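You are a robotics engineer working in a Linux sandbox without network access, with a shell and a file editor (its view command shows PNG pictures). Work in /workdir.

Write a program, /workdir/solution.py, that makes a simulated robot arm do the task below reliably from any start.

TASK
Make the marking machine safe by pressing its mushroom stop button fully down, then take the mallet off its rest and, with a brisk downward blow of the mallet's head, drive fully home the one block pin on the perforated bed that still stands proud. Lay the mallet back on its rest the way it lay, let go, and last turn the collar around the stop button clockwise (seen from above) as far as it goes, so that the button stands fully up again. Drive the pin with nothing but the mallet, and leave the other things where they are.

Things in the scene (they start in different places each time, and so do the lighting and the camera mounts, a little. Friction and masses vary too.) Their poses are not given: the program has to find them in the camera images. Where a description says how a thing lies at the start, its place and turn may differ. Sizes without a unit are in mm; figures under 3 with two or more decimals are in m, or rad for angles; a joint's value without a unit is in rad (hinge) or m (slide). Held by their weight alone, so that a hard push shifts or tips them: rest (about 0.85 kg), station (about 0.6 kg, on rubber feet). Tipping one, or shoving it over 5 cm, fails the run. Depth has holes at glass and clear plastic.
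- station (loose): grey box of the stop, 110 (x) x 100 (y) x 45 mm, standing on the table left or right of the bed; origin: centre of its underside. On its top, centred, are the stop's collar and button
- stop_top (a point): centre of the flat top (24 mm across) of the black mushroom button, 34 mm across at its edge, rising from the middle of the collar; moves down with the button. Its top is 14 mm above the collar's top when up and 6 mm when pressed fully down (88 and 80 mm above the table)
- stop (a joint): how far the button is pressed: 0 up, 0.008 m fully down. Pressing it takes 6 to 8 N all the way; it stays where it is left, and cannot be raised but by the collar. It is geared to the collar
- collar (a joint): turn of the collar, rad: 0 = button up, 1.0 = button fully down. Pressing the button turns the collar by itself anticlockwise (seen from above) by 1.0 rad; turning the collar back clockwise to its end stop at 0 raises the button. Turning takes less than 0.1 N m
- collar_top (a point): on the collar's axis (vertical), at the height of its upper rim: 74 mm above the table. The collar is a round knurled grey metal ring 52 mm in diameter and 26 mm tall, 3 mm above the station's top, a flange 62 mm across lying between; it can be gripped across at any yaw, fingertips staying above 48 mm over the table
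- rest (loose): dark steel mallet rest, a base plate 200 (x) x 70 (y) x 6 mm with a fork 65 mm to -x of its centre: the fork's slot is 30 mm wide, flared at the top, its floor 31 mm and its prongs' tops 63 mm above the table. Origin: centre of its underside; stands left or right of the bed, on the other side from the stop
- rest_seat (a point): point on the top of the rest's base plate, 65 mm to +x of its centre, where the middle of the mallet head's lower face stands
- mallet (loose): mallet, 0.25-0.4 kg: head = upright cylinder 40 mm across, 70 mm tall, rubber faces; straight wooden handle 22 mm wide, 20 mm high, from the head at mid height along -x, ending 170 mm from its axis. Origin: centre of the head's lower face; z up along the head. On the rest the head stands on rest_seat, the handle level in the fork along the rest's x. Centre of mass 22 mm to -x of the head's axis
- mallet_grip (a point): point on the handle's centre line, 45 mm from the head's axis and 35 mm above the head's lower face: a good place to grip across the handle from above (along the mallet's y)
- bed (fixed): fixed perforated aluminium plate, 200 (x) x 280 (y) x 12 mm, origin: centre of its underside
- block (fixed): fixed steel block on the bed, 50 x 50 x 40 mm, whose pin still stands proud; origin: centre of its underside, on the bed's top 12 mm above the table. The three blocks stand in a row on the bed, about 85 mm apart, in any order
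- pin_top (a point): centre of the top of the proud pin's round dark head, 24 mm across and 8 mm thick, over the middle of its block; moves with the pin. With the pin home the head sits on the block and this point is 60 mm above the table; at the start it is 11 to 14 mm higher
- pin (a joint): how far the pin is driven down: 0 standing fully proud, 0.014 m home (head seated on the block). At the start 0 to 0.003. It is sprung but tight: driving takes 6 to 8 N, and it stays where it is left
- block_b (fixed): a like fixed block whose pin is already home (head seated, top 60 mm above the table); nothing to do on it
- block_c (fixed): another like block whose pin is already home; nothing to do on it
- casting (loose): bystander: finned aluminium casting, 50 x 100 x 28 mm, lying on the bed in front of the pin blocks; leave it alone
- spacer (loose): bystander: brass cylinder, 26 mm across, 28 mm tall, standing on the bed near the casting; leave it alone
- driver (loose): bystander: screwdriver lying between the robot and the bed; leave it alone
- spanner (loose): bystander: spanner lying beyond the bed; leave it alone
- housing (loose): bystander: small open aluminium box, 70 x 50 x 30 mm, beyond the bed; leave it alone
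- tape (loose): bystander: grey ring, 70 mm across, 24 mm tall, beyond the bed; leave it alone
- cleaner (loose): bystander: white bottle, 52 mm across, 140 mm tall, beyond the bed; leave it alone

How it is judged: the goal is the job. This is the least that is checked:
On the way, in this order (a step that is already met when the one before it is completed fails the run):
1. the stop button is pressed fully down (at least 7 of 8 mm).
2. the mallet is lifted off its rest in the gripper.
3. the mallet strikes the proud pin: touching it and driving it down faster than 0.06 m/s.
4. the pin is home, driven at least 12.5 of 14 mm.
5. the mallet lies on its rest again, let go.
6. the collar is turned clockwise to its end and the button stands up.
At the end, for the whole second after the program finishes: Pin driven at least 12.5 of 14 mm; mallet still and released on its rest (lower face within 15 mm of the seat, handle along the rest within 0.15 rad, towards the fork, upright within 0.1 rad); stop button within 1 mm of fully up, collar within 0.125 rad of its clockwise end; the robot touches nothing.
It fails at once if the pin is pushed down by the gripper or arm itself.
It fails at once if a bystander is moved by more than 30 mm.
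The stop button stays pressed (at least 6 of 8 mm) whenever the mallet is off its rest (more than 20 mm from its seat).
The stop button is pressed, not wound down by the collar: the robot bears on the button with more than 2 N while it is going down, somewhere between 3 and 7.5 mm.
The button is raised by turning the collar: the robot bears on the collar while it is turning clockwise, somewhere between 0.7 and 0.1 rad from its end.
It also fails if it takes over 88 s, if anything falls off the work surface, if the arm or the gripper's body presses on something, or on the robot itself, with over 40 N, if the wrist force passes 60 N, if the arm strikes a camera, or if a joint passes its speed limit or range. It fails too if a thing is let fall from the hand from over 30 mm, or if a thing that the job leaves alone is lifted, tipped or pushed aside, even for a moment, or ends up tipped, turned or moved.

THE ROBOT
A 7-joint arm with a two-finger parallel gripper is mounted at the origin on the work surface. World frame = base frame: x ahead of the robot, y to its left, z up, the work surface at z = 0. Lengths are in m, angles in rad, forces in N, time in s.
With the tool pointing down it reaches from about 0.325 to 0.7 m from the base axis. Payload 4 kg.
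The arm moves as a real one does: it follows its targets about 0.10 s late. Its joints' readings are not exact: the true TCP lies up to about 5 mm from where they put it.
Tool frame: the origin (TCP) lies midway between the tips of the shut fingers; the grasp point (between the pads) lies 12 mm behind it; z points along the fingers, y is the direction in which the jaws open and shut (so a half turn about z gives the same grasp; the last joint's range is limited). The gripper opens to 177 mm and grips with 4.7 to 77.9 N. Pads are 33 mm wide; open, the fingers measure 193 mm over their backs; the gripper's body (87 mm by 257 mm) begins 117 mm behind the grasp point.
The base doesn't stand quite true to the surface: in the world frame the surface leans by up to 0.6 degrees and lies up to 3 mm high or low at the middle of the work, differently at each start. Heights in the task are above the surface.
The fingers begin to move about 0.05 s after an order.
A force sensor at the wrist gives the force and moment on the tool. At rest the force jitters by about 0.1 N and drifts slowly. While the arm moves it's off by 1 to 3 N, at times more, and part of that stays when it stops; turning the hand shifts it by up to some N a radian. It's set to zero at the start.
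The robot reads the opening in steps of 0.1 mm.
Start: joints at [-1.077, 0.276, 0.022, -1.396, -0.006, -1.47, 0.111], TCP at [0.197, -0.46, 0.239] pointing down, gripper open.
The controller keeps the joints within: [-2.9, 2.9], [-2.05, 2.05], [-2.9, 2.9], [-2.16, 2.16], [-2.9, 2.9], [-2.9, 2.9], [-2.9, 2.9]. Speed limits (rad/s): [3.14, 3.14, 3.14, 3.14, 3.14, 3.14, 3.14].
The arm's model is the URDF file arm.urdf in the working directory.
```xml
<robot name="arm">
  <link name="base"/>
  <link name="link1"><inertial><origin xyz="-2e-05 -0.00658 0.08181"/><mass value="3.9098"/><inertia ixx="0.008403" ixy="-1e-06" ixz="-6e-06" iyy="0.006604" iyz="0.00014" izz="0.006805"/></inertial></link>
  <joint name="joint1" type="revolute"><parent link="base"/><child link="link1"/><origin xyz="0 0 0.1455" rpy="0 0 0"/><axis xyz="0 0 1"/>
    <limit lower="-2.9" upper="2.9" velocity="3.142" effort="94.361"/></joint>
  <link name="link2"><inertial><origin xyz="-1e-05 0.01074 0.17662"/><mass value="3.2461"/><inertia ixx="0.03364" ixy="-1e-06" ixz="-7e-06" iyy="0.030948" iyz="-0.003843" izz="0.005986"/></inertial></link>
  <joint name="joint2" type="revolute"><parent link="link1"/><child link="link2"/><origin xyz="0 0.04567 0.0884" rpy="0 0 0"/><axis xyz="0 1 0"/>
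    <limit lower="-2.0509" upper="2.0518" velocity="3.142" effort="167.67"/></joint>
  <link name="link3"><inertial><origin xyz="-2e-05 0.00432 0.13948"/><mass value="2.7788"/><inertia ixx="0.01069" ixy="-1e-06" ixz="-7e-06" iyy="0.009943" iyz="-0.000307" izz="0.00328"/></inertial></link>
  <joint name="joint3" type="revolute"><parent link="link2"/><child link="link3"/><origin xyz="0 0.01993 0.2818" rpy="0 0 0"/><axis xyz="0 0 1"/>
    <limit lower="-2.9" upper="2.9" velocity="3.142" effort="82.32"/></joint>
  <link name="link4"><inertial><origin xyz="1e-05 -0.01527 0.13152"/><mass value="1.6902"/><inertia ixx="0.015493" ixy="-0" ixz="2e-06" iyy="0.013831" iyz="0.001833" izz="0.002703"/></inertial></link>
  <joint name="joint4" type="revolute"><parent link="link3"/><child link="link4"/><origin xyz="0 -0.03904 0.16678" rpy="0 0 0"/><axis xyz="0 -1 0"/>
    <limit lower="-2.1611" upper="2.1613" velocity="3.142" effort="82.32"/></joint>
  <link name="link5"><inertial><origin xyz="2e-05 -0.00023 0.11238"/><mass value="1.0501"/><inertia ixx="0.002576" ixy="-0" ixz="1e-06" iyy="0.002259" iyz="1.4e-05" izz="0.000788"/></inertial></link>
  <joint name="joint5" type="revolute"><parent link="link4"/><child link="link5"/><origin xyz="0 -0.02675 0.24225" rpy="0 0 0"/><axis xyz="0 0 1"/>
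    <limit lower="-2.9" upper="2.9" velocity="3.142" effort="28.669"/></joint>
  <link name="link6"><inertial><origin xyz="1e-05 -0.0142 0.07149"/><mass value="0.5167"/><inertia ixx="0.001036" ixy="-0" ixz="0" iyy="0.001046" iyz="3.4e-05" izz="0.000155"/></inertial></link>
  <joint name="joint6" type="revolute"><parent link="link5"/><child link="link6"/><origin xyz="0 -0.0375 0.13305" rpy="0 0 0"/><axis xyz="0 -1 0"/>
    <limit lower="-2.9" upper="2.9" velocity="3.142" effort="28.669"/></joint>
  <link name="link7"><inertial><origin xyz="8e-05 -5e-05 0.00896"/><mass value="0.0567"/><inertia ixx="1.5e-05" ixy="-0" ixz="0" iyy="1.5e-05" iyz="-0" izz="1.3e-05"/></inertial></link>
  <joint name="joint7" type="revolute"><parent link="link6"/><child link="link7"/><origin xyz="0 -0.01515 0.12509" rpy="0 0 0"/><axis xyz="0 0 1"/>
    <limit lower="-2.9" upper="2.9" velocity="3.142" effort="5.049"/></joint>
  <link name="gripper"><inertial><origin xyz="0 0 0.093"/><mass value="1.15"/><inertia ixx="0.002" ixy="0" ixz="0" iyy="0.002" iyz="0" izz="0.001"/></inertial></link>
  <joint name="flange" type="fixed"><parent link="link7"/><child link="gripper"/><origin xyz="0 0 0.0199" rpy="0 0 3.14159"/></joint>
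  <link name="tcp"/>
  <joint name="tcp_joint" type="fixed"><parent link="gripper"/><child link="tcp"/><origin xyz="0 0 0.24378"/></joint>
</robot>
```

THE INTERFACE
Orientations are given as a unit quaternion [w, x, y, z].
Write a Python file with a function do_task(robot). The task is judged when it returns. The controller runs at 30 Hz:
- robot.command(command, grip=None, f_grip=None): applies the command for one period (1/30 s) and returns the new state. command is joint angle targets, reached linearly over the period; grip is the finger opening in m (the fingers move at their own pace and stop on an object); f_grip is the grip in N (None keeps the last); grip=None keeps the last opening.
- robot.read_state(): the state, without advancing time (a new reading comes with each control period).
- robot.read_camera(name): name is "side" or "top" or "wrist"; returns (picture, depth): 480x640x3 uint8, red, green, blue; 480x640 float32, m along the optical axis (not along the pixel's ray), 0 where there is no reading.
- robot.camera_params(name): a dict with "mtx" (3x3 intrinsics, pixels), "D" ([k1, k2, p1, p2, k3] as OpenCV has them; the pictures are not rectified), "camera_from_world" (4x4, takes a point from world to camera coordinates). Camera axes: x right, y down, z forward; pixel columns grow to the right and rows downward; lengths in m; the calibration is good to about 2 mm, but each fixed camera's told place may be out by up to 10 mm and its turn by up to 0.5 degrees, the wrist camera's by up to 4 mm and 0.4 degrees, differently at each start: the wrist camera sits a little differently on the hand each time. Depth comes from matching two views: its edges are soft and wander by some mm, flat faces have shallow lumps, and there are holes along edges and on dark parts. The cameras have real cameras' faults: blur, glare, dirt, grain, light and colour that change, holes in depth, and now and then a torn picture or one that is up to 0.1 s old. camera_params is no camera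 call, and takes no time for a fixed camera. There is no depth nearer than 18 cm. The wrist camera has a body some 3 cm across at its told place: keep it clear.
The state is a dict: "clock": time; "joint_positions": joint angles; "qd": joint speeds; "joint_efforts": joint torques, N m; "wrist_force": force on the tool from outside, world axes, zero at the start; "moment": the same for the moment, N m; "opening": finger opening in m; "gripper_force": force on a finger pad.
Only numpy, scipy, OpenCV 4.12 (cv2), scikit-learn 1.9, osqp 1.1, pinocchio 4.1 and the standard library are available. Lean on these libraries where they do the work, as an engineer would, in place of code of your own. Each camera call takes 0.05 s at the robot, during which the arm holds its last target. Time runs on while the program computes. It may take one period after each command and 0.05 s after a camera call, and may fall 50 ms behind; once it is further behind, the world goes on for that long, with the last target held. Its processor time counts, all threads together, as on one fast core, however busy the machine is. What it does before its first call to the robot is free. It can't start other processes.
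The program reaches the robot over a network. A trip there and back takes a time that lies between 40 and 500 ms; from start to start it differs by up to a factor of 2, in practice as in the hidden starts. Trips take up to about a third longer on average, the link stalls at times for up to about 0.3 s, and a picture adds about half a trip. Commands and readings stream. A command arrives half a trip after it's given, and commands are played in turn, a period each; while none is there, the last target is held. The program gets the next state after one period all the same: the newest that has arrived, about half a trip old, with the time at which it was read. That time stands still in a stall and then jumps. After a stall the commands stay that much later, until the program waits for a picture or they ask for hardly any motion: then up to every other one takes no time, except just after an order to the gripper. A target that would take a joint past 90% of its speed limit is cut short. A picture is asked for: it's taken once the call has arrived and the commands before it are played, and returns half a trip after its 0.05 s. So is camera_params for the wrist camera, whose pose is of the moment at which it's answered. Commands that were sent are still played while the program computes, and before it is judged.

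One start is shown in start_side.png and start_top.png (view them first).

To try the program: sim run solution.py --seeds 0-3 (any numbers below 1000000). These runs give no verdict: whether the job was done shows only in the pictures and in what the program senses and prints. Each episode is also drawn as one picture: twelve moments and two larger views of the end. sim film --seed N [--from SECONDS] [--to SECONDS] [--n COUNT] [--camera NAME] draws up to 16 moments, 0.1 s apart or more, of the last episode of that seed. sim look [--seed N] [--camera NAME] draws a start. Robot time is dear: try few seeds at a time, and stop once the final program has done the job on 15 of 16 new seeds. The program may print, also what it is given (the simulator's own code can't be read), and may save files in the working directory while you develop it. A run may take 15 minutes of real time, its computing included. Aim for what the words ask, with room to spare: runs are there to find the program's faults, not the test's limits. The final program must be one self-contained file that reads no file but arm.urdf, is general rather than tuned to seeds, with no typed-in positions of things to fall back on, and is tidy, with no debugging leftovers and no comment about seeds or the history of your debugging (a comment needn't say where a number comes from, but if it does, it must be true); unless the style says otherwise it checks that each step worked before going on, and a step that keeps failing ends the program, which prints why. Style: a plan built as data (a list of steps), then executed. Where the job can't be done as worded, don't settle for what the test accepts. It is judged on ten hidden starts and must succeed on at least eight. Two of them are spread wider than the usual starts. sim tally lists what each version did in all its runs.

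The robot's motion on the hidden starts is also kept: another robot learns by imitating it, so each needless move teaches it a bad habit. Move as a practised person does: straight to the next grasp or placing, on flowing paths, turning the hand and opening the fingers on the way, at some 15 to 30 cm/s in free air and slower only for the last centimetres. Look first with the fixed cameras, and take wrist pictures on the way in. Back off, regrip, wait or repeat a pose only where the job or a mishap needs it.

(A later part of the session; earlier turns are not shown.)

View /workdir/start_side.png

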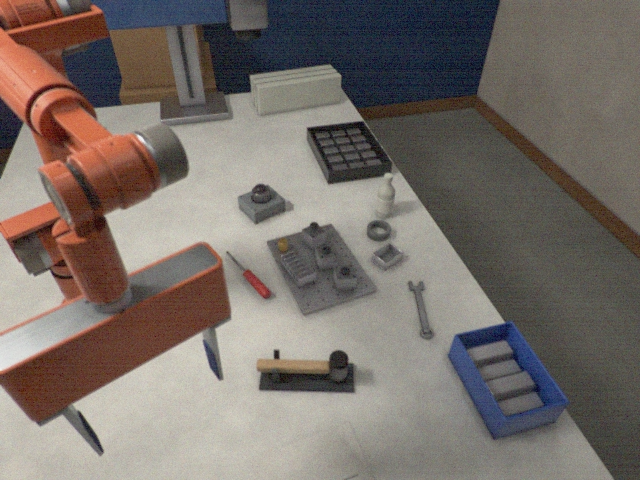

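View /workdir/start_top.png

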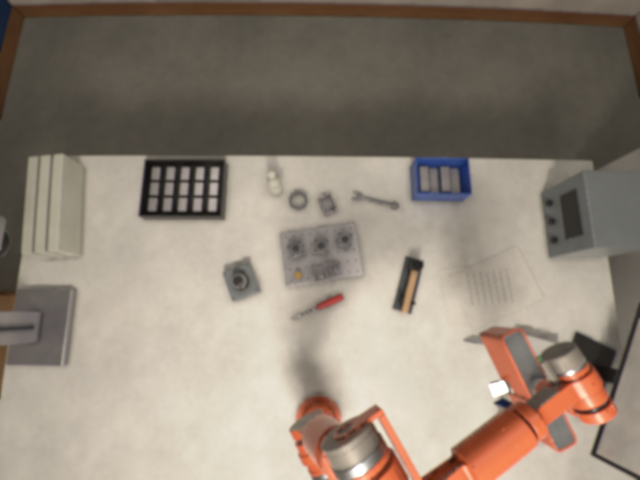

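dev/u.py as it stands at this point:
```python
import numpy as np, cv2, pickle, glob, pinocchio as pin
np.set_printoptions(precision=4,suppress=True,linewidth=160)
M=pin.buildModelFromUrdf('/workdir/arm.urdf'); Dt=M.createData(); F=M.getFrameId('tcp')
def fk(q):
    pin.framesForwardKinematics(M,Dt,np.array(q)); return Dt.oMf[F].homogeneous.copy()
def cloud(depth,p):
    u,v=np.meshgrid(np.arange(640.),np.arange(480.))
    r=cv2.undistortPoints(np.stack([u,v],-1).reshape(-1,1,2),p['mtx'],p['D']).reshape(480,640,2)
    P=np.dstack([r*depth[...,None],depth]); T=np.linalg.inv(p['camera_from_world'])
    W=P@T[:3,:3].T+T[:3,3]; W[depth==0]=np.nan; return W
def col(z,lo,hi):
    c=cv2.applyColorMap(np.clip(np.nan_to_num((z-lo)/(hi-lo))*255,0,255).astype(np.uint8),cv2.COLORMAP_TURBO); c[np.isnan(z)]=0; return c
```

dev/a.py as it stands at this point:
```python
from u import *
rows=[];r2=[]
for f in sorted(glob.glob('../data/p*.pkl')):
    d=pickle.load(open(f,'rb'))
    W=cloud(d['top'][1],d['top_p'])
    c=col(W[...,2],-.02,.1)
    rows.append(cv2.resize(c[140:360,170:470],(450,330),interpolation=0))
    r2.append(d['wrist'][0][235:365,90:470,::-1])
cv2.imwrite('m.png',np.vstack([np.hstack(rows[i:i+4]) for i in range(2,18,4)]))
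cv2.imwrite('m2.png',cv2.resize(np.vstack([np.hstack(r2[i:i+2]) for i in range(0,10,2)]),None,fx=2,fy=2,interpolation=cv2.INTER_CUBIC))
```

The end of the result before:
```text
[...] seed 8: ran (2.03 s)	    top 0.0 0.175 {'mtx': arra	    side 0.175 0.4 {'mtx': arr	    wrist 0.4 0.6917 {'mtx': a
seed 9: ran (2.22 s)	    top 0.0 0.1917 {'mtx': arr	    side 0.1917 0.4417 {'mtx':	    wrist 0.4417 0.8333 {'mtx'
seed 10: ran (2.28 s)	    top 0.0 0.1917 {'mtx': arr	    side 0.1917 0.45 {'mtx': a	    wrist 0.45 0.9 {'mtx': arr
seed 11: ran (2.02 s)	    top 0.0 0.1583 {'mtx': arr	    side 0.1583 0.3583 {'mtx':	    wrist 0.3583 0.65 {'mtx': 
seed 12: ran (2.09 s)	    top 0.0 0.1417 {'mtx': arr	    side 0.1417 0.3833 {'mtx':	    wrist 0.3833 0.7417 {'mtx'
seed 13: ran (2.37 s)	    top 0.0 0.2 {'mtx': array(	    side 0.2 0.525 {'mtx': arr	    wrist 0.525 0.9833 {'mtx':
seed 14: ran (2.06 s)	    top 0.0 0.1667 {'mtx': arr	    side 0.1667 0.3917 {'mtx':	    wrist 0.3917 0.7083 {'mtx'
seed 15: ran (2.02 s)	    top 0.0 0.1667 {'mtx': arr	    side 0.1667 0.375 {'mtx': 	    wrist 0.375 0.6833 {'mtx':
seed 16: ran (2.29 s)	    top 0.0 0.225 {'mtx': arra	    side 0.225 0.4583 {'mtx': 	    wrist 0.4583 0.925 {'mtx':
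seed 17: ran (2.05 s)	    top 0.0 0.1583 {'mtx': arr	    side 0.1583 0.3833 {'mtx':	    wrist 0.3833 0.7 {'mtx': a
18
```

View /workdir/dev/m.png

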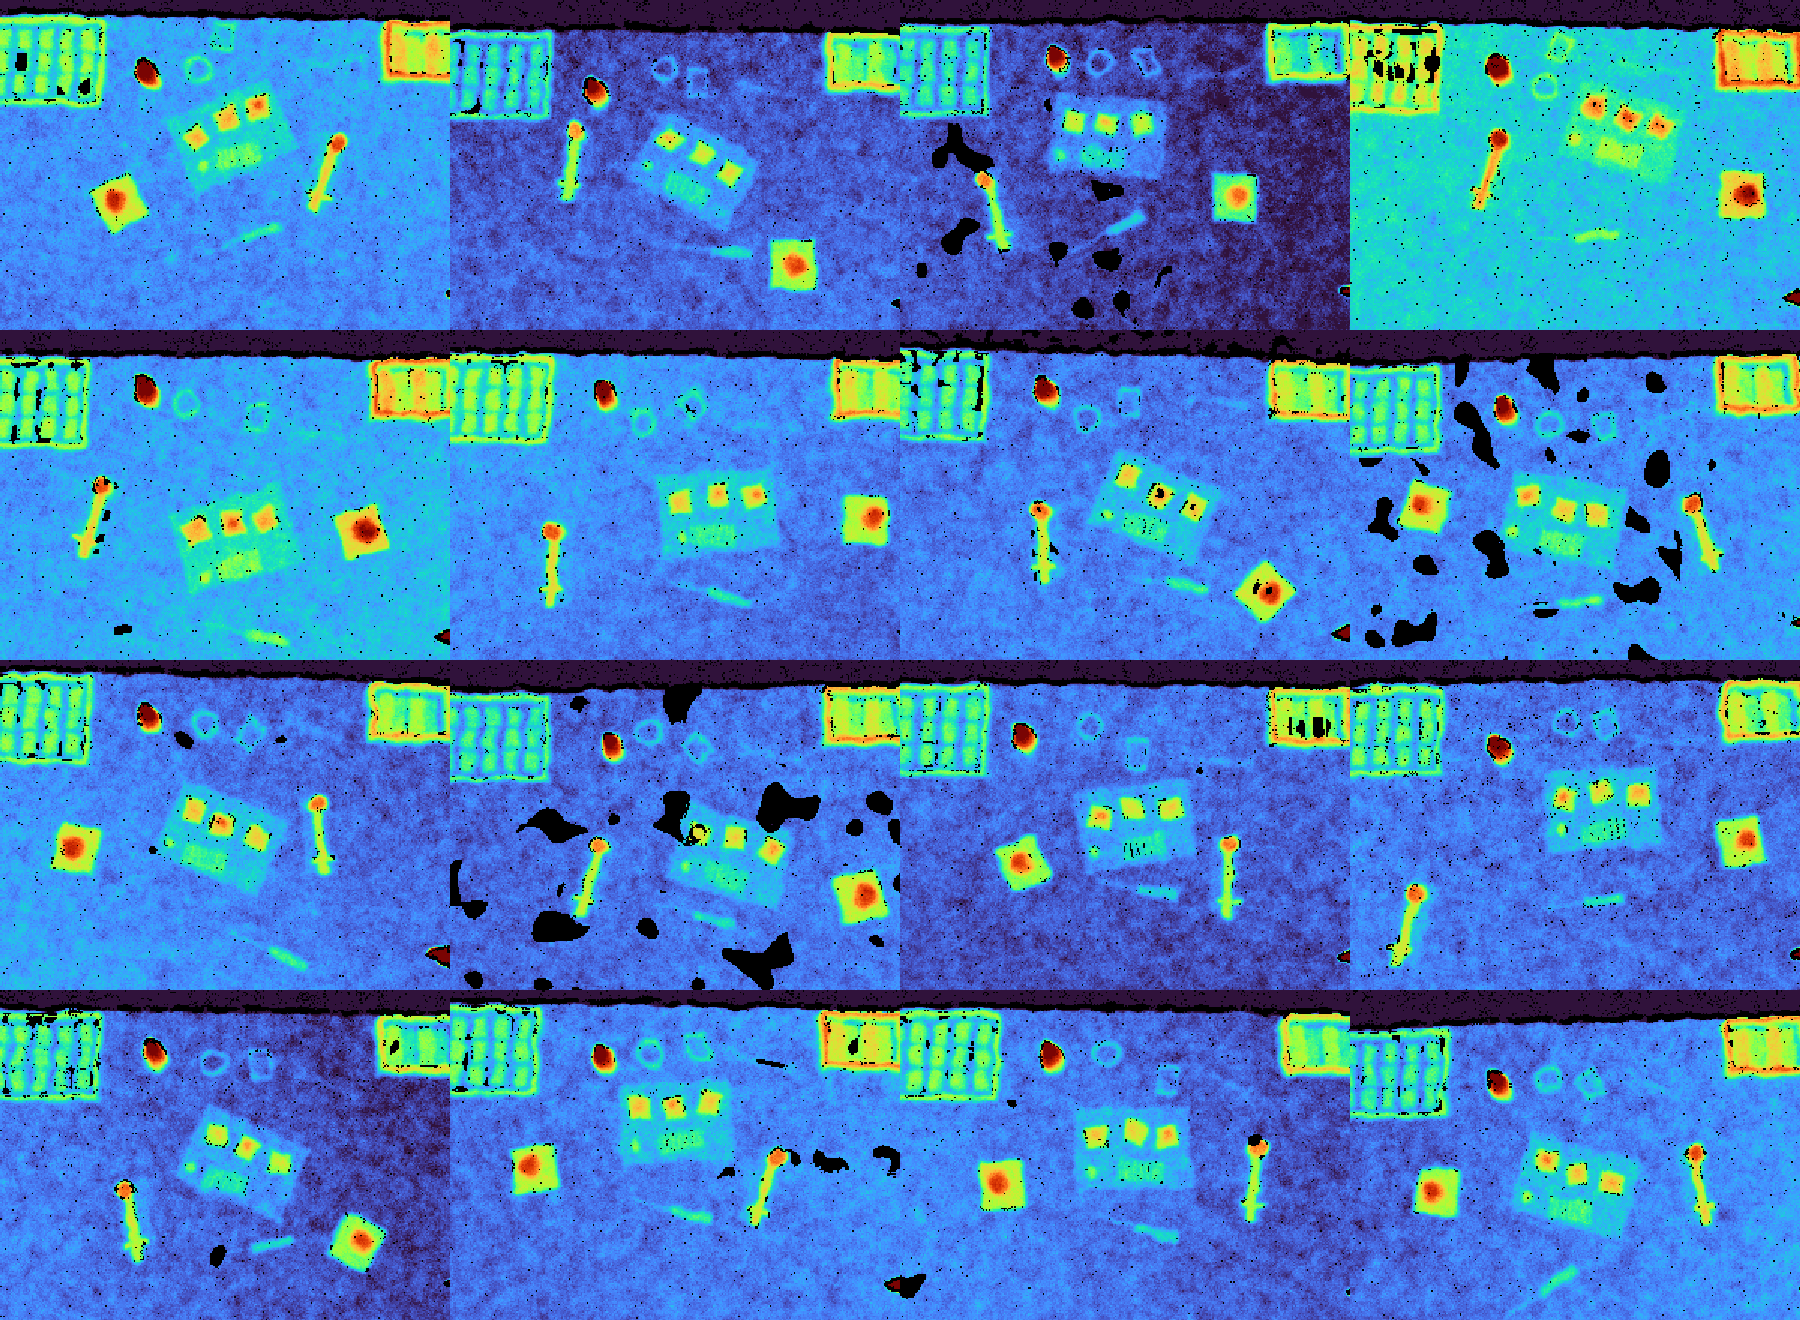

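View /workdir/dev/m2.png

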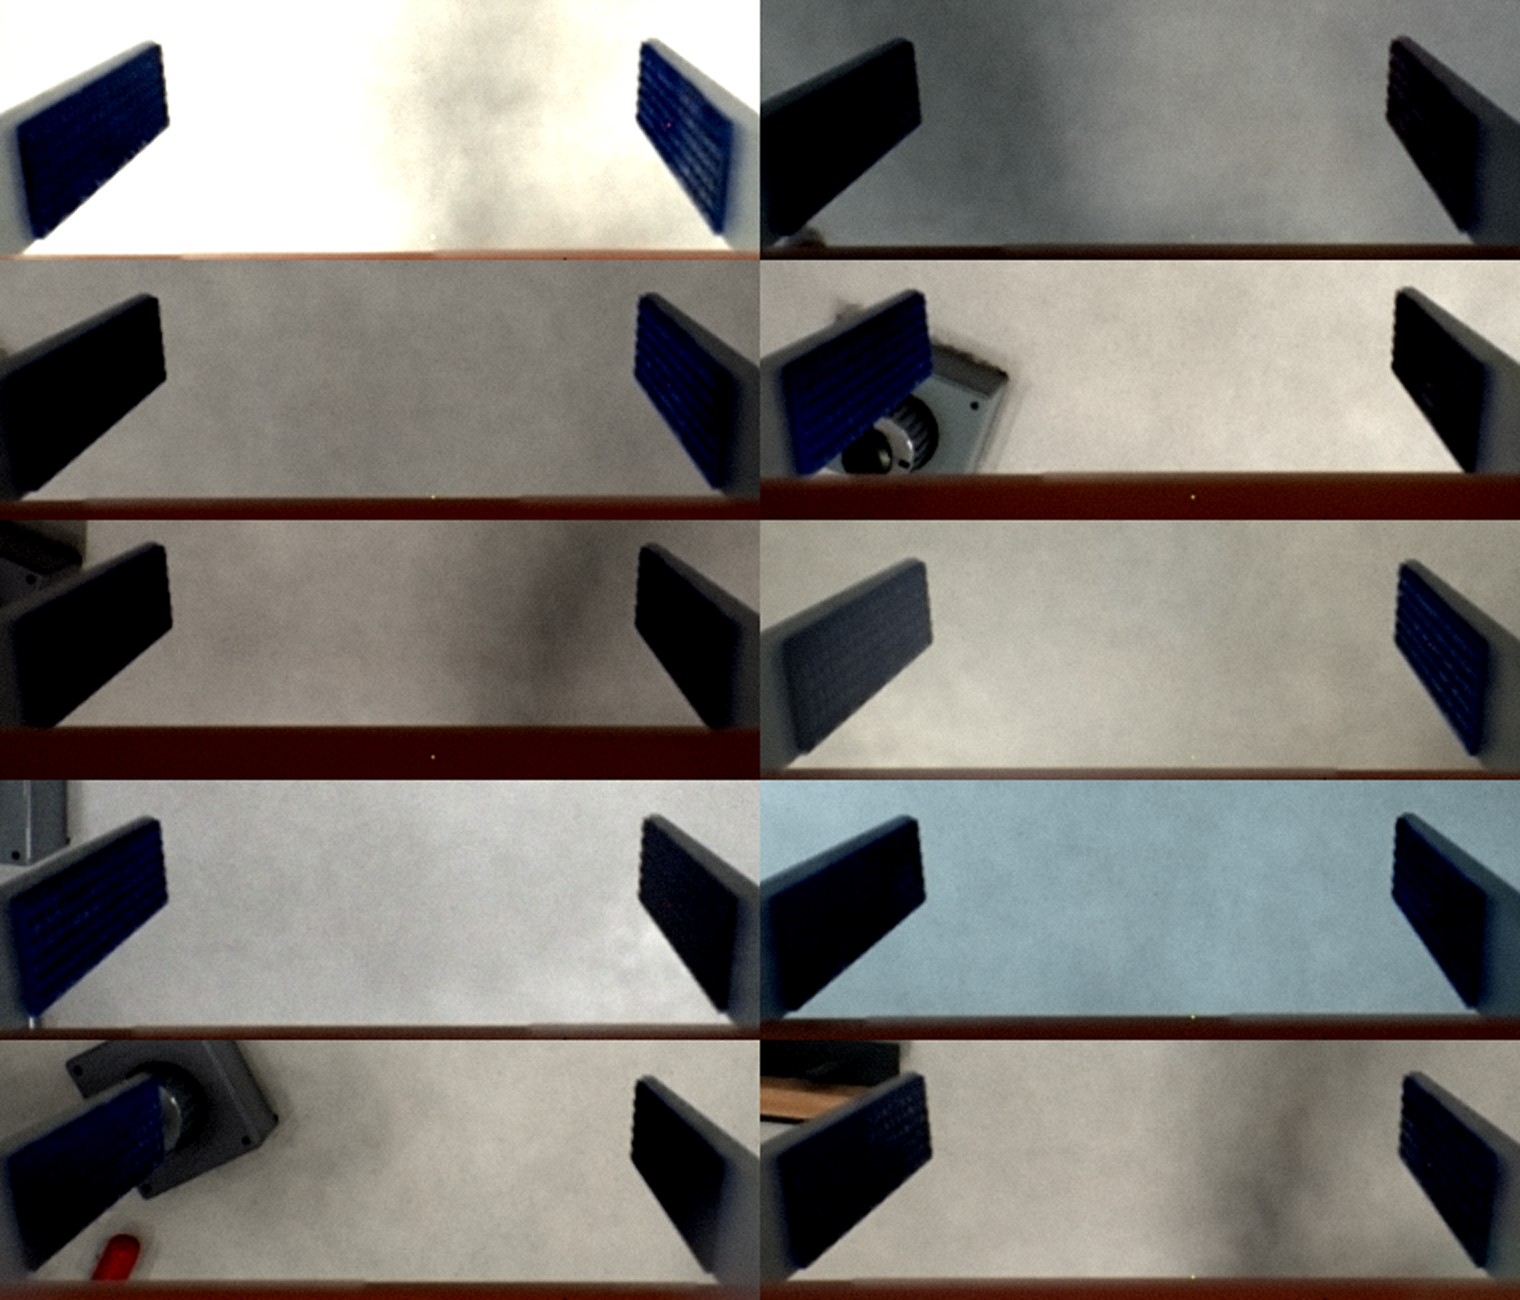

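```bash
cd /workdir/dev; cat > a.py <<'E'
from u import *
rows=[]
for k,f in enumerate(sorted(glob.glob('../data/p*.pkl'))):
    d=pickle.load(open(f,'rb'))
    T=fk(d['s']['joint_positions'])
    p=dict(d['wrist_p']); p['camera_from_world']=p['camera_from_world']@T
    if k==0: print(np.linalg.inv(p['camera_from_world']))
    W=cloud(d['wrist'][1],p); P=W[W[...,2]<0.02]
    s=''
    for sg in(-1,1):
        Q=P[P[:,1]*sg>0]*1000
        m=(Q[:,2]<-5)&(Q[:,2]>-25)
        s+=f' n{len(Q):5d} x {np.percentile(Q[m,0],[2,98]).round(1)} y {np.median(Q[m,1]):.1f} z {np.percentile(Q[:,2],98):.1f} |'
    print(k,s,d['s']['opening'])
    if k<6:
        im=np.full((400,1200,3),255,np.uint8)
        for q in P*1000:
            o=0 if q[1]<0 else 600
            cv2.circle(im,(int(o+150+q[0]*5),int(300+q[2]*5)),1,(0,0,0),-1)
            cv2.circle(im,(int(o+400+(abs(q[1])-88.7)*5),int(300+q[2]*5)),1,(255,0,0),-1)
        for o in(0,600):
            for x in(150-82,150+82,400): cv2.line(im,(o+x,0),(o+x,400),(0,0,255))
        cv2.line(im,(0,300),(1200,300),(0,0,255))
        rows.append(im[50:])
cv2.imwrite('m.png',np.vstack(rows[:4]))
E
python3 a.py
```

View /workdir/dev/m.png

```text
[[ 0.0008 -0.976  -0.2176  0.0747]
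 [ 1.      0.0006  0.0007  0.0227]
 [-0.0005 -0.2176  0.976  -0.224 ]
 [ 0.      0.      0.      1.    ]]
0  n 2218 x [-26.   13.8] y -87.6 z 2.1 | n 1593 x [-47.4  14.9] y 90.3 z 4.1 | 0.177378
1  n 2228 x [-29.   14.7] y -91.2 z 1.7 | n 1343 x [-38.5  15.4] y 86.9 z 8.2 | 0.177378
2  n 1952 x [-36.1  16.1] y -89.2 z 2.2 | n 1319 x [-23.2  16.8] y 90.4 z 4.0 | 0.177378
3  n 2260 x [-17.8  16.3] y -88.6 z 4.5 | n 1352 x [-22.   17.6] y 89.6 z 4.0 | 0.177378
4  n 1799 x [-22.1  20. ] y -87.8 z 5.1 | n 1260 x [-24.6  19.4] y 90.9 z 3.4 | 0.177378
5  n 2415 x [-22.3  14. ] y -87.5 z 3.6 | n 1420 x [-48.6  13.7] y 90.4 z 5.2 | 0.177378
6  n 1719 x [-47.9  16.2] y -86.7 z 0.4 | n 1260 x [-45.7  16.3] y 90.5 z 8.2 | 0.177378
7  n 2134 x [-24.5  15.6] y -90.3 z 0.6 | n 1278 x [-30.1  16.8] y 89.3 z 4.5 | 0.177378
8  n 2126 x [-22.6  15.7] y -89.5 z 6.6 | n 1274 x [-23.9  15.6] y 88.7 z 5.5 | 0.177378
9  n 1999 x [-27.4  16.9] y -87.3 z 2.3 | n 1363 x [-33.1  17.1] y 91.5 z 6.8 | 0.177378
10  n 2029 x [-21.6  13.8] y -91.5 z 3.6 | n 1360 x [-34.7  14.8] y 87.1 z 8.2 | 0.177378
11  n 2200 x [-21.9  13.6] y -87.2 z 2.1 | n 1539 x [-46.4  13.3] y 91.6 z 5.8 | 0.177378
12  n 1898 x [-18.   17.8] y -89.2 z 1.6 | n 1209 x [-23.9  18. ] y 89.2 z 9.1 | 0.177378
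13  n 2117 x [-28.4  16.6] y -87.0 z 3.4 | n 1289 x [-17.3  17.1] y 92.0 z 2.4 | 0.177378
14  n 2057 x [-19.9  16.7] y -91.9 z 1.9 | n 1418 x [-22.8  17. ] y 85.7 z 2.2 | 0.177378
15  n 1957 x [-23.8  15.4] y -87.9 z -0.0 | n 1478 x [-34.8  15.6] y 90.2 z 3.9 | 0.177378
16  n 2064 x [-20.4  19.1] y -88.8 z 1.4 | n 1202 x [-26.1  19.4] y 89.1 z 10.2 | 0.177378
17  n 1874 x [-21.4  14.6] y -89.3 z 2.5 | n 1221 x [-29.2  14.4] y 88.9 z 4.0 | 0.177378
```

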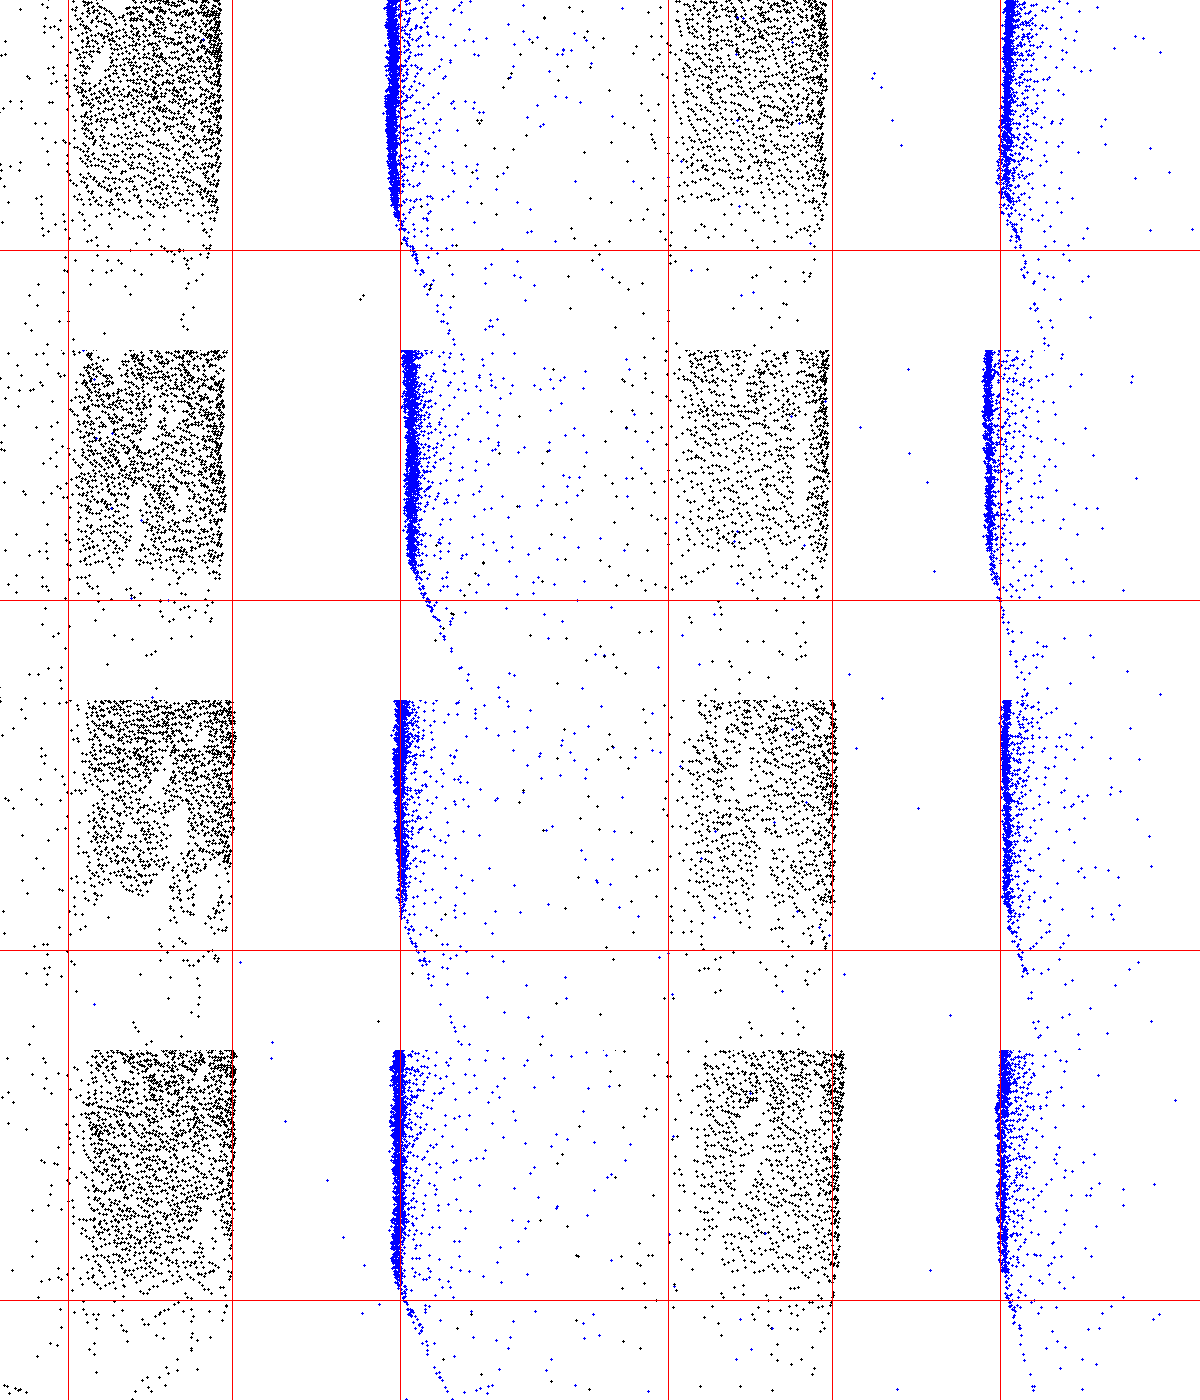

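```bash
cd /workdir; cat > dev/core.py <<'E'
import numpy as np, cv2, pinocchio as pin
from scipy import ndimage
from dataclasses import dataclass

class StepFailed(Exception): pass

def rot2(a):
    c, s = np.cos(a), np.sin(a)
    return np.array([[c, -s], [s, c]])

def pixel_rays(params):
    u, v = np.meshgrid(np.arange(640.0), np.arange(480.0))
    small = np.stack([u, v], -1).reshape(-1, 1, 2)
    xy = cv2.undistortPoints(small, params["mtx"], params["D"]).reshape(480, 640, 2)
    return np.dstack([xy, np.ones((480, 640))]).astype(np.float32)

def to_cloud(depth, rays, T):
    return (rays * depth[..., None])[depth > 0] @ T[:3, :3].T + T[:3, 3]

def fit_table(points):
    p = points[np.abs(points[:, 2]) < 0.04]
    p = p[:: max(1, len(p) // 3000)]
    A = np.c_[p[:, :2], np.ones(len(p))]
    plane = np.array([0, 0, np.median(p[:, 2])])
    for tol in (0.015, 0.008, 0.005, 0.005):
        keep = np.abs(A @ plane - p[:, 2]) < tol
        plane = np.linalg.lstsq(A[keep], p[keep, 2], rcond=None)[0]
    return plane

CELL=0.005
AREA=np.array([[0.12,-0.6],[0.87,0.6]])
def height_map(points):
    p = points[np.all((points[:, :2] > AREA[0]) & (points[:, :2] < AREA[1]), 1) & (points[:,2]>-0.05)]
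    plane = fit_table(p)
    h = p[:, 2] - p[:, :2] @ plane[:2] - plane[2]
    shape = np.ceil((AREA[1] - AREA[0]) / CELL).astype(int)
    ij = ((p[:, :2] - AREA[0]) / CELL).astype(int)
    grid = np.full(shape, -1.0, np.float32)
    np.maximum.at(grid, (ij[:, 0], ij[:, 1]), h.astype(np.float32))
    near = ndimage.distance_transform_edt(grid < -0.5, return_distances=False, return_indices=True)
    return np.clip(grid[tuple(near)],-0.01,0.15), np.c_[p[:,:2],h]

# (kind, cx, cy, half x, half y, z0, z1)
STATION=[("box",0,0,.055,.05,0,.045),("cyl",0,0,.026,.026,.045,.074),("cyl",0,0,.015,.015,.074,.088)]
MALLET=[("box",-.065,0,.1,.035,0,.006),("box",-.085,0,.085,.011,.031,.051),("cyl",0,0,.02,.02,.006,.076)]
ROW=[("box",-.04,0,.1,.14,0,.012)]+[("box",0,y,.025,.025,.012,.055) for y in(-.085,0,.085)]
def top_view(shape,yaw,radius,margin):
    n=int(radius/CELL); g=np.arange(-n,n+1)*CELL
    xy=np.stack(np.meshgrid(g,g,indexing='ij'),-1)@rot2(yaw)
    t=np.zeros(xy.shape[:2],np.float32); m=t.copy()
    for k,cx,cy,a,b,z0,z1 in shape:
        dx,dy=xy[...,0]-cx,xy[...,1]-cy
        d=np.hypot(dx,dy)-a if k=='cyl' else np.maximum(abs(dx)-a,abs(dy)-b)
        t=np.maximum(t,z1*np.clip(.5-d/.01,0,1)); 
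        if z1>0.02: m=np.maximum(m,d<margin)
    return t.astype(np.float32),m.astype(np.float32)
def search(grid,shape,yaws,radius,margin=0.025):
    best=(np.inf,)
    for yaw in yaws:
        t,m=top_view(shape,yaw,radius,margin)
        c=(cv2.filter2D(grid*grid,-1,m)-2*cv2.filter2D(grid,-1,m*t))/(m*t*t).sum()+1
        i=np.unravel_index(c.argmin(),c.shape)
        if c[i]<best[0]: 
            c2=c.copy(); c2[max(i[0]-12,0):i[0]+12,max(i[1]-12,0):i[1]+12]=9
            best=(c[i],AREA[0]+(np.array(i)+.5)*CELL,yaw,c2.min())
    return best
E
cat > dev/a.py <<'E'
from u import *
from core import *
import time
cv2.setNumThreads(1)
rows=[]
for k,f in enumerate(sorted(glob.glob('../data/p*.pkl'))):
    d=pickle.load(open(f,'rb'))
    for n in('top','side'):
        t=time.process_time()
        r=pixel_rays(d[n+'_p']);t1=time.process_time()
        g,P=height_map(to_cloud(d[n][1],r,np.linalg.inv(d[n+'_p']['camera_from_world'])));t2=time.process_time()
        R=[search(g,STATION,np.arange(0,1.57,.26),.11),search(g,MALLET,np.arange(-1.2,1.21,.1),.2),search(g,ROW,np.arange(-1.2,1.21,.1),.15)]
        print(k,n[:3],*[f'{c:.2f}/{c2:.2f} {p} {y:5.2f} |' for c,p,y,c2 in R],np.round([t1-t,t2-t1,time.process_time()-t2],2))
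E
cd dev; python3 a.py
```

```text
0 top 0.08/0.35 [ 0.6125 -0.3725]  0.00 | 0.24/0.43 [0.4525 0.3575]  0.10 | 0.12/0.36 [ 0.6425 -0.0825]  0.10 | [0.11 0.11 0.47]
0 sid 0.17/0.32 [ 0.6025 -0.3675]  0.00 | 0.50/0.57 [ 0.5475 -0.0575]  1.20 | 0.30/0.30 [ 0.6325 -0.0775]  0.10 | [0.03 0.08 0.46]
1 top 0.07/0.33 [ 0.6075 -0.3325]  0.26 | 0.23/0.48 [0.4875 0.3575]  0.30 | 0.10/0.35 [0.6825 0.0275]  0.20 | [0.02 0.06 0.48]
1 sid 0.14/0.34 [ 0.6125 -0.3525]  0.26 | 0.49/0.58 [ 0.6125 -0.0525] -1.10 | 0.23/0.30 [0.6875 0.0075]  0.20 | [0.02 0.08 0.47]
2 top 0.07/0.38 [0.4525 0.2825]  0.52 | 0.20/0.49 [ 0.6025 -0.2325] -0.30 | 0.11/0.39 [0.6575 0.0275]  0.50 | [0.02 0.08 0.48]
2 sid 0.22/0.34 [0.4575 0.2925]  0.52 | 0.42/0.53 [ 0.5925 -0.0225] -1.20 | 0.32/0.37 [0.6625 0.0425]  0.50 | [0.02 0.09 0.46]
3 top 0.08/0.44 [ 0.3325 -0.2525]  0.00 | 0.28/0.42 [0.6475 0.2725] -0.10 | 0.10/0.34 [ 0.5925 -0.0325] -0.50 | [0.02 0.07 0.47]
3 sid 0.34/0.39 [0.5275 0.3025]  0.00 | 0.48/0.51 [0.5225 0.0325]  1.20 | 0.24/0.26 [ 0.5925 -0.0375] -0.50 | [0.02 0.08 0.46]
4 top 0.08/0.35 [ 0.4775 -0.2525]  0.00 | 0.24/0.45 [0.5275 0.3375]  0.30 | 0.11/0.36 [0.6675 0.0525]  0.00 | [0.03 0.08 0.46]
4 sid 0.14/0.28 [ 0.4775 -0.2575]  0.00 | 0.45/0.57 [0.5875 0.0975]  1.20 | 0.24/0.32 [0.6575 0.0475]  0.00 | [0.02 0.08 0.46]
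5 top 0.09/0.40 [ 0.5075 -0.3975]  0.00 | 0.19/0.48 [0.6275 0.1875] -0.30 | 0.09/0.35 [ 0.6925 -0.1175] -0.30 | [0.02 0.07 0.47]
5 sid 0.12/0.39 [ 0.5125 -0.3925]  0.00 | 0.44/0.44 [0.6425 0.0175]  1.20 | 0.19/0.26 [ 0.6975 -0.1125] -0.30 | [0.03 0.07 0.47]
6 top 0.08/0.35 [ 0.4875 -0.3225]  0.26 | 0.22/0.42 [0.5875 0.2975] -0.20 | 0.10/0.38 [ 0.5025 -0.0125]  0.20 | [0.02 0.07 0.47]
6 sid 0.15/0.35 [ 0.4925 -0.3125]  0.26 | 0.42/0.56 [ 0.4275 -0.0525] -1.20 | 0.22/0.33 [ 0.5125 -0.0025]  0.20 | [0.03 0.09 0.46]
7 top 0.10/0.35 [ 0.5225 -0.4225]  0.00 | 0.27/0.43 [0.4675 0.3125]  0.00 | 0.10/0.33 [ 0.5625 -0.0725]  0.10 | [0.02 0.07 0.49]
7 sid 0.14/0.35 [ 0.5175 -0.4175]  0.00 | 0.53/0.54 [ 0.4875 -0.0875] -1.20 | 0.25/0.33 [ 0.5575 -0.0625]  0.10 | [0.02 0.09 0.46]
8 top 0.31/0.41 [ 0.3525 -0.3325]  0.78 | 0.21/0.42 [0.5225 0.1925]  0.10 | 0.12/0.38 [ 0.5725 -0.0875] -0.40 | [0.03 0.09 0.47]
8 sid 0.38/0.39 [ 0.6225 -0.0125]  1.04 | 0.44/0.51 [ 0.5025 -0.0175]  1.10 | 0.23/0.34 [ 0.5725 -0.0925] -0.40 | [0.03 0.09 0.47]
9 top 0.09/0.37 [0.5625 0.3825]  1.30 | 0.23/0.45 [ 0.5525 -0.2625]  0.30 | 0.12/0.34 [0.5525 0.0425] -0.30 | [0.02 0.07 0.48]
9 sid 0.18/0.35 [0.5425 0.3825]  1.30 | 0.43/0.58 [ 0.5325 -0.2625]  0.30 | 0.22/0.26 [0.5375 0.0475] -0.20 | [0.02 0.08 0.48]
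10 top 0.10/0.42 [0.4825 0.3625]  0.00 | 0.14/0.44 [ 0.6025 -0.2175]  0.10 | 0.12/0.38 [0.5475 0.0075] -0.40 | [0.02 0.06 0.48]
10 sid 0.26/0.37 [0.4725 0.3725]  1.30 | 0.44/0.48 [0.1925 0.4275]  0.00 | 0.23/0.32 [0.5475 0.0175] -0.40 | [0.02 0.09 0.47]
11 top 0.19/0.40 [ 0.3925 -0.4125]  0.00 | 0.20/0.44 [0.5075 0.2075] -0.30 | 0.12/0.35 [ 0.5225 -0.1125] -0.20 | [0.02 0.06 0.48]
11 sid 0.17/0.37 [ 0.4025 -0.4075]  1.56 | 0.47/0.50 [0.4725 0.0125]  1.20 | 0.26/0.33 [ 0.5325 -0.1125] -0.20 | [0.02 0.08 0.46]
12 top 0.08/0.38 [0.4725 0.2525]  0.52 | 0.21/0.40 [ 0.5175 -0.2325]  0.00 | 0.15/0.37 [ 0.5975 -0.0125]  0.10 | [0.02 0.06 0.48]
12 sid 0.29/0.38 [0.4625 0.2575]  0.52 | 0.48/0.59 [ 0.5225 -0.0575] -1.10 | 0.26/0.29 [0.5025 0.0125]  0.10 | [0.02 0.08 0.46]
13 top 0.09/0.35 [ 0.5225 -0.3775]  0.26 | 0.32/0.45 [0.4075 0.3975] -0.30 | 0.15/0.37 [ 0.6425 -0.0425]  0.00 | [0.02 0.08 0.47]
13 sid 0.14/0.34 [ 0.5075 -0.3825]  0.26 | 0.46/0.58 [ 0.5475 -0.0925] -1.20 | 0.32/0.34 [ 0.6225 -0.0475]  0.00 | [0.02 0.08 0.46]
14 top 0.12/0.39 [ 0.3525 -0.2825]  1.04 | 0.20/0.46 [0.4675 0.2675]  0.20 | 0.09/0.39 [ 0.5725 -0.0225] -0.40 | [0.02 0.07 0.47]
14 sid 0.25/0.33 [ 0.3525 -0.2775]  1.04 | 0.44/0.48 [0.5275 0.1225]  1.20 | 0.25/0.34 [ 0.5675 -0.0175] -0.40 | [0.02 0.09 0.46]
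15 top 0.09/0.37 [0.5075 0.3525]  0.26 | 0.18/0.42 [ 0.5475 -0.2275] -0.30 | 0.09/0.34 [0.6675 0.0175]  0.10 | [0.03 0.07 0.47]
15 sid 0.21/0.34 [0.5025 0.3375]  0.26 | 0.48/0.60 [ 0.5875 -0.0425] -1.20 | 0.26/0.29 [0.6625 0.0075]  0.10 | [0.02 0.07 0.47]
16 top 0.10/0.37 [0.4725 0.3325]  0.26 | 0.23/0.44 [ 0.5675 -0.2725] -0.10 | 0.14/0.32 [0.5975 0.0225]  0.00 | [0.02 0.08 0.47]
16 sid 0.21/0.35 [0.4825 0.3225]  0.26 | 0.49/0.63 [ 0.5725 -0.2825] -0.10 | 0.27/0.28 [0.5175 0.0425]  0.00 | [0.02 0.07 0.47]
17 top 0.10/0.39 [0.4925 0.3575]  0.00 | 0.18/0.43 [ 0.5725 -0.2625]  0.10 | 0.12/0.35 [0.5325 0.0125] -0.30 | [0.02 0.06 0.47]
17 sid 0.23/0.35 [0.5025 0.3575]  1.30 | 0.47/0.48 [0.4575 0.0775]  1.20 | 0.23/0.31 [0.5375 0.0175] -0.30 | [0.02 0.08 0.46]
```

```bash
cd /workdir; cat > dev/mot.py <<'E'
import numpy as np, pinocchio as pin
from scipy import ndimage
DT=1/30
def down(yaw):
    c,s=np.cos(yaw),np.sin(yaw)
    return np.array([[c,s,0],[s,-c,0],[0,0,-1.]])
class Arm:
    def __init__(s,robot,model):
        s.robot=robot; s.model=model; s.data=model.createData(); s.frame=model.getFrameId('tcp')
        s.state=robot.read_state(); s.q=np.array(s.state['joint_positions'])
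        T=s.fk(s.q); s.p=T[:3,3].copy(); s.yaw=np.arctan2(T[1,0],T[0,0])
    def fk(s,q):
        pin.framesForwardKinematics(s.model,s.data,np.asarray(q)); return s.data.oMf[s.frame].homogeneous.copy()
    def ik(s,p,yaw):
        q=s.q.copy(); R=down(yaw); free=[0,1,3,4,5,6]
        for _ in range(10):
            T=s.fk(q); e=np.r_[p-T[:3,3],pin.log3(R@T[:3,:3].T)]
            if np.abs(e).max()<1e-5: break
            J=pin.computeFrameJacobian(s.model,s.data,q,s.frame,pin.LOCAL_WORLD_ALIGNED)[:,free]
            q[free]+=np.linalg.solve(J.T@J+1e-6*np.eye(6),J.T@e)
        return q
    def send(s,p,yaw,grip=None,force=None):
        s.q=s.ik(p,yaw); s.p=np.array(p); s.yaw=yaw
        s.state=s.robot.command(s.q,grip,force)
    def hold(s,t,**k):
        for _ in range(round(t/DT)): s.send(s.p,s.yaw,**k)
    def line(s,p,yaw,v=.2,**k):
        p0,y0=s.p.copy(),s.yaw; n=int(max(np.linalg.norm(p-p0)/v,abs(yaw-y0),.5)/DT)
        for t in np.arange(1,n+1)/n:
            u=t**3*(10-15*t+6*t*t); s.send(p0+(p-p0)*u,y0+(yaw-y0)*u,**k)
E
cat > dev/rec.py <<'E'
import pickle,time,numpy as np
class Rec:
    def __init__(s,r): s.r=r; s.log=[]; s.pics=[]; s.par={}; s.notes={}
    def command(s,q,grip=None,f_grip=None):
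        st=s.r.command(q,grip,f_grip); s.log.append((np.array(q),grip,f_grip,st)); return st
    def read_state(s): return s.r.read_state()
    def read_camera(s,n):
        im=s.r.read_camera(n); s.pics.append((n,len(s.log),im,s.r.read_state())); return im
    def camera_params(s,n):
        p=s.r.camera_params(n); s.par[n]=(p,s.r.read_state()); return p
    def save(s,tag):
        f=f'/workdir/data/{tag}{time.time_ns()}.pkl'
        pickle.dump(dict(log=s.log,pics=s.pics,par=s.par,notes=s.notes),open(f,'wb')); print(f)
E
cat > dev/e1.py <<'E'
import sys; sys.path.insert(0,'/workdir/dev')
from core import *; from mot import *; from rec import Rec
def do_task(robot):
    model=pin.buildModelFromUrdf('/workdir/arm.urdf')
    r=Rec(robot); a=Arm(r,model)
    try:
        pt=r.camera_params('top'); r.camera_params('side'); pw=r.camera_params('wrist')
        H=np.linalg.inv(pw['camera_from_world']@a.fk(r.read_state()['joint_positions'])); rw=pixel_rays(pw)
        r.read_camera('wrist'); r.read_camera('side')
        g,P=height_map(to_cloud(r.read_camera('top')[1],pixel_rays(pt),np.linalg.inv(pt['camera_from_world'])))
        g[g>.12]=0
        S,Ma,B=search(g,STATION,np.arange(0,1.57,.26),.11),search(g,MALLET,np.arange(-1.2,1.21,.1),.2),search(g,ROW,np.arange(-1.2,1.21,.1),.15)
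        r.notes['coarse']=(S,Ma,B); yaw=Ma[2]; ex=np.array([np.cos(yaw),np.sin(yaw),0])
        a.line(np.r_[S[1],.17]-.02*ex,yaw,grip=0.,force=30); a.hold(.3)
        _,d=r.read_camera('wrist'); W=to_cloud(d,rw,a.fk(r.read_state()['joint_positions'])@H)
        W=W[np.linalg.norm(W[:,:2]-S[1],axis=1)<.06]; top=np.median(W[(W[:,2]>.03)&(W[:,2]<.06),2])
        c=W[(W[:,2]>top+.022)&(W[:,2]<top+.05),:2]; c=(np.percentile(c,2,0)+np.percentile(c,98,0))/2
        print(S[1],c,top)
        a.line(np.r_[c,top+.043+.008],yaw,v=.1); a.hold(.3); f0=a.state['wrist_force'][2]
        while a.state['wrist_force'][2]-f0<20 and a.p[2]>top+.025: a.send(a.p-[0,0,.008*DT],yaw)
        a.hold(.3)
        a.line(np.r_[c,.17],yaw,v=.15)
        ex2=np.array([np.cos(B[2]),np.sin(B[2]),0])
        a.line(np.r_[B[1],.15]-.095*ex2,B[2],grip=.022); a.hold(.3); r.read_camera('wrist')
        a.line(np.r_[Ma[1],.14]-.06*ex,yaw,grip=.07); a.hold(.3); r.read_camera('wrist')
    finally: r.save('e')
E
sim run dev/e1.py --seeds 0,1,8,11 || sim run dev/e1.py --seeds 0-2
```

```text
seed 0: ran (15.36 s, 0.28 s of it while the program computed)
  peaks (forces smoothed over 0.04 s; joint_speed as a share of its limit): {'wrist_N': 30.49, 'joint_speed': 0.32}
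  printed:
    [ 0.6125 -0.3725] [ 0.60612973 -0.36963576] 0.044074315196881264
    /workdir/data/e1799221802035400901.pkl
seed 1: ran (14.97 s, 0.29 s of it while the program computed)
  peaks (forces smoothed over 0.04 s; joint_speed as a share of its limit): {'wrist_N': 28.6, 'joint_speed': 0.26}
  printed:
    [ 0.6075 -0.3325] [ 0.61014584 -0.34184218] 0.042701715276059427
    /workdir/data/e1799221802831860177.pkl
seed 8: ran (12.8 s, 0.3 s of it while the program computed)
  peaks (forces smoothed over 0.04 s; joint_speed as a share of its limit): {'wrist_N': 30.57, 'joint_speed': 0.47}
  printed:
    [ 0.3475 -0.3425] [ 0.3453965  -0.33249808] 0.04526741705531967
    /workdir/data/e1799221801116264728.pkl
seed 11: ran (12.69 s, 0.29 s of it while the program computed)
  peaks (forces smoothed over 0.04 s; joint_speed as a share of its limit): {'wrist_N': 35.44, 'joint_speed': 0.33}
  printed:
    [ 0.3875 -0.4075] [ 0.38991578 -0.40807018] 0.03847111506527326
    /workdir/data/e1799221800647612279.pkl
seed 0 drawn, picture: /workdir/pics/film_22_0.png
seed 1 drawn, picture: /workdir/pics/film_22_1.png
seed 8 drawn, picture: /workdir/pics/film_22_8.png
seed 11 drawn, picture: /workdir/pics/film_22_11.png
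4 run
```

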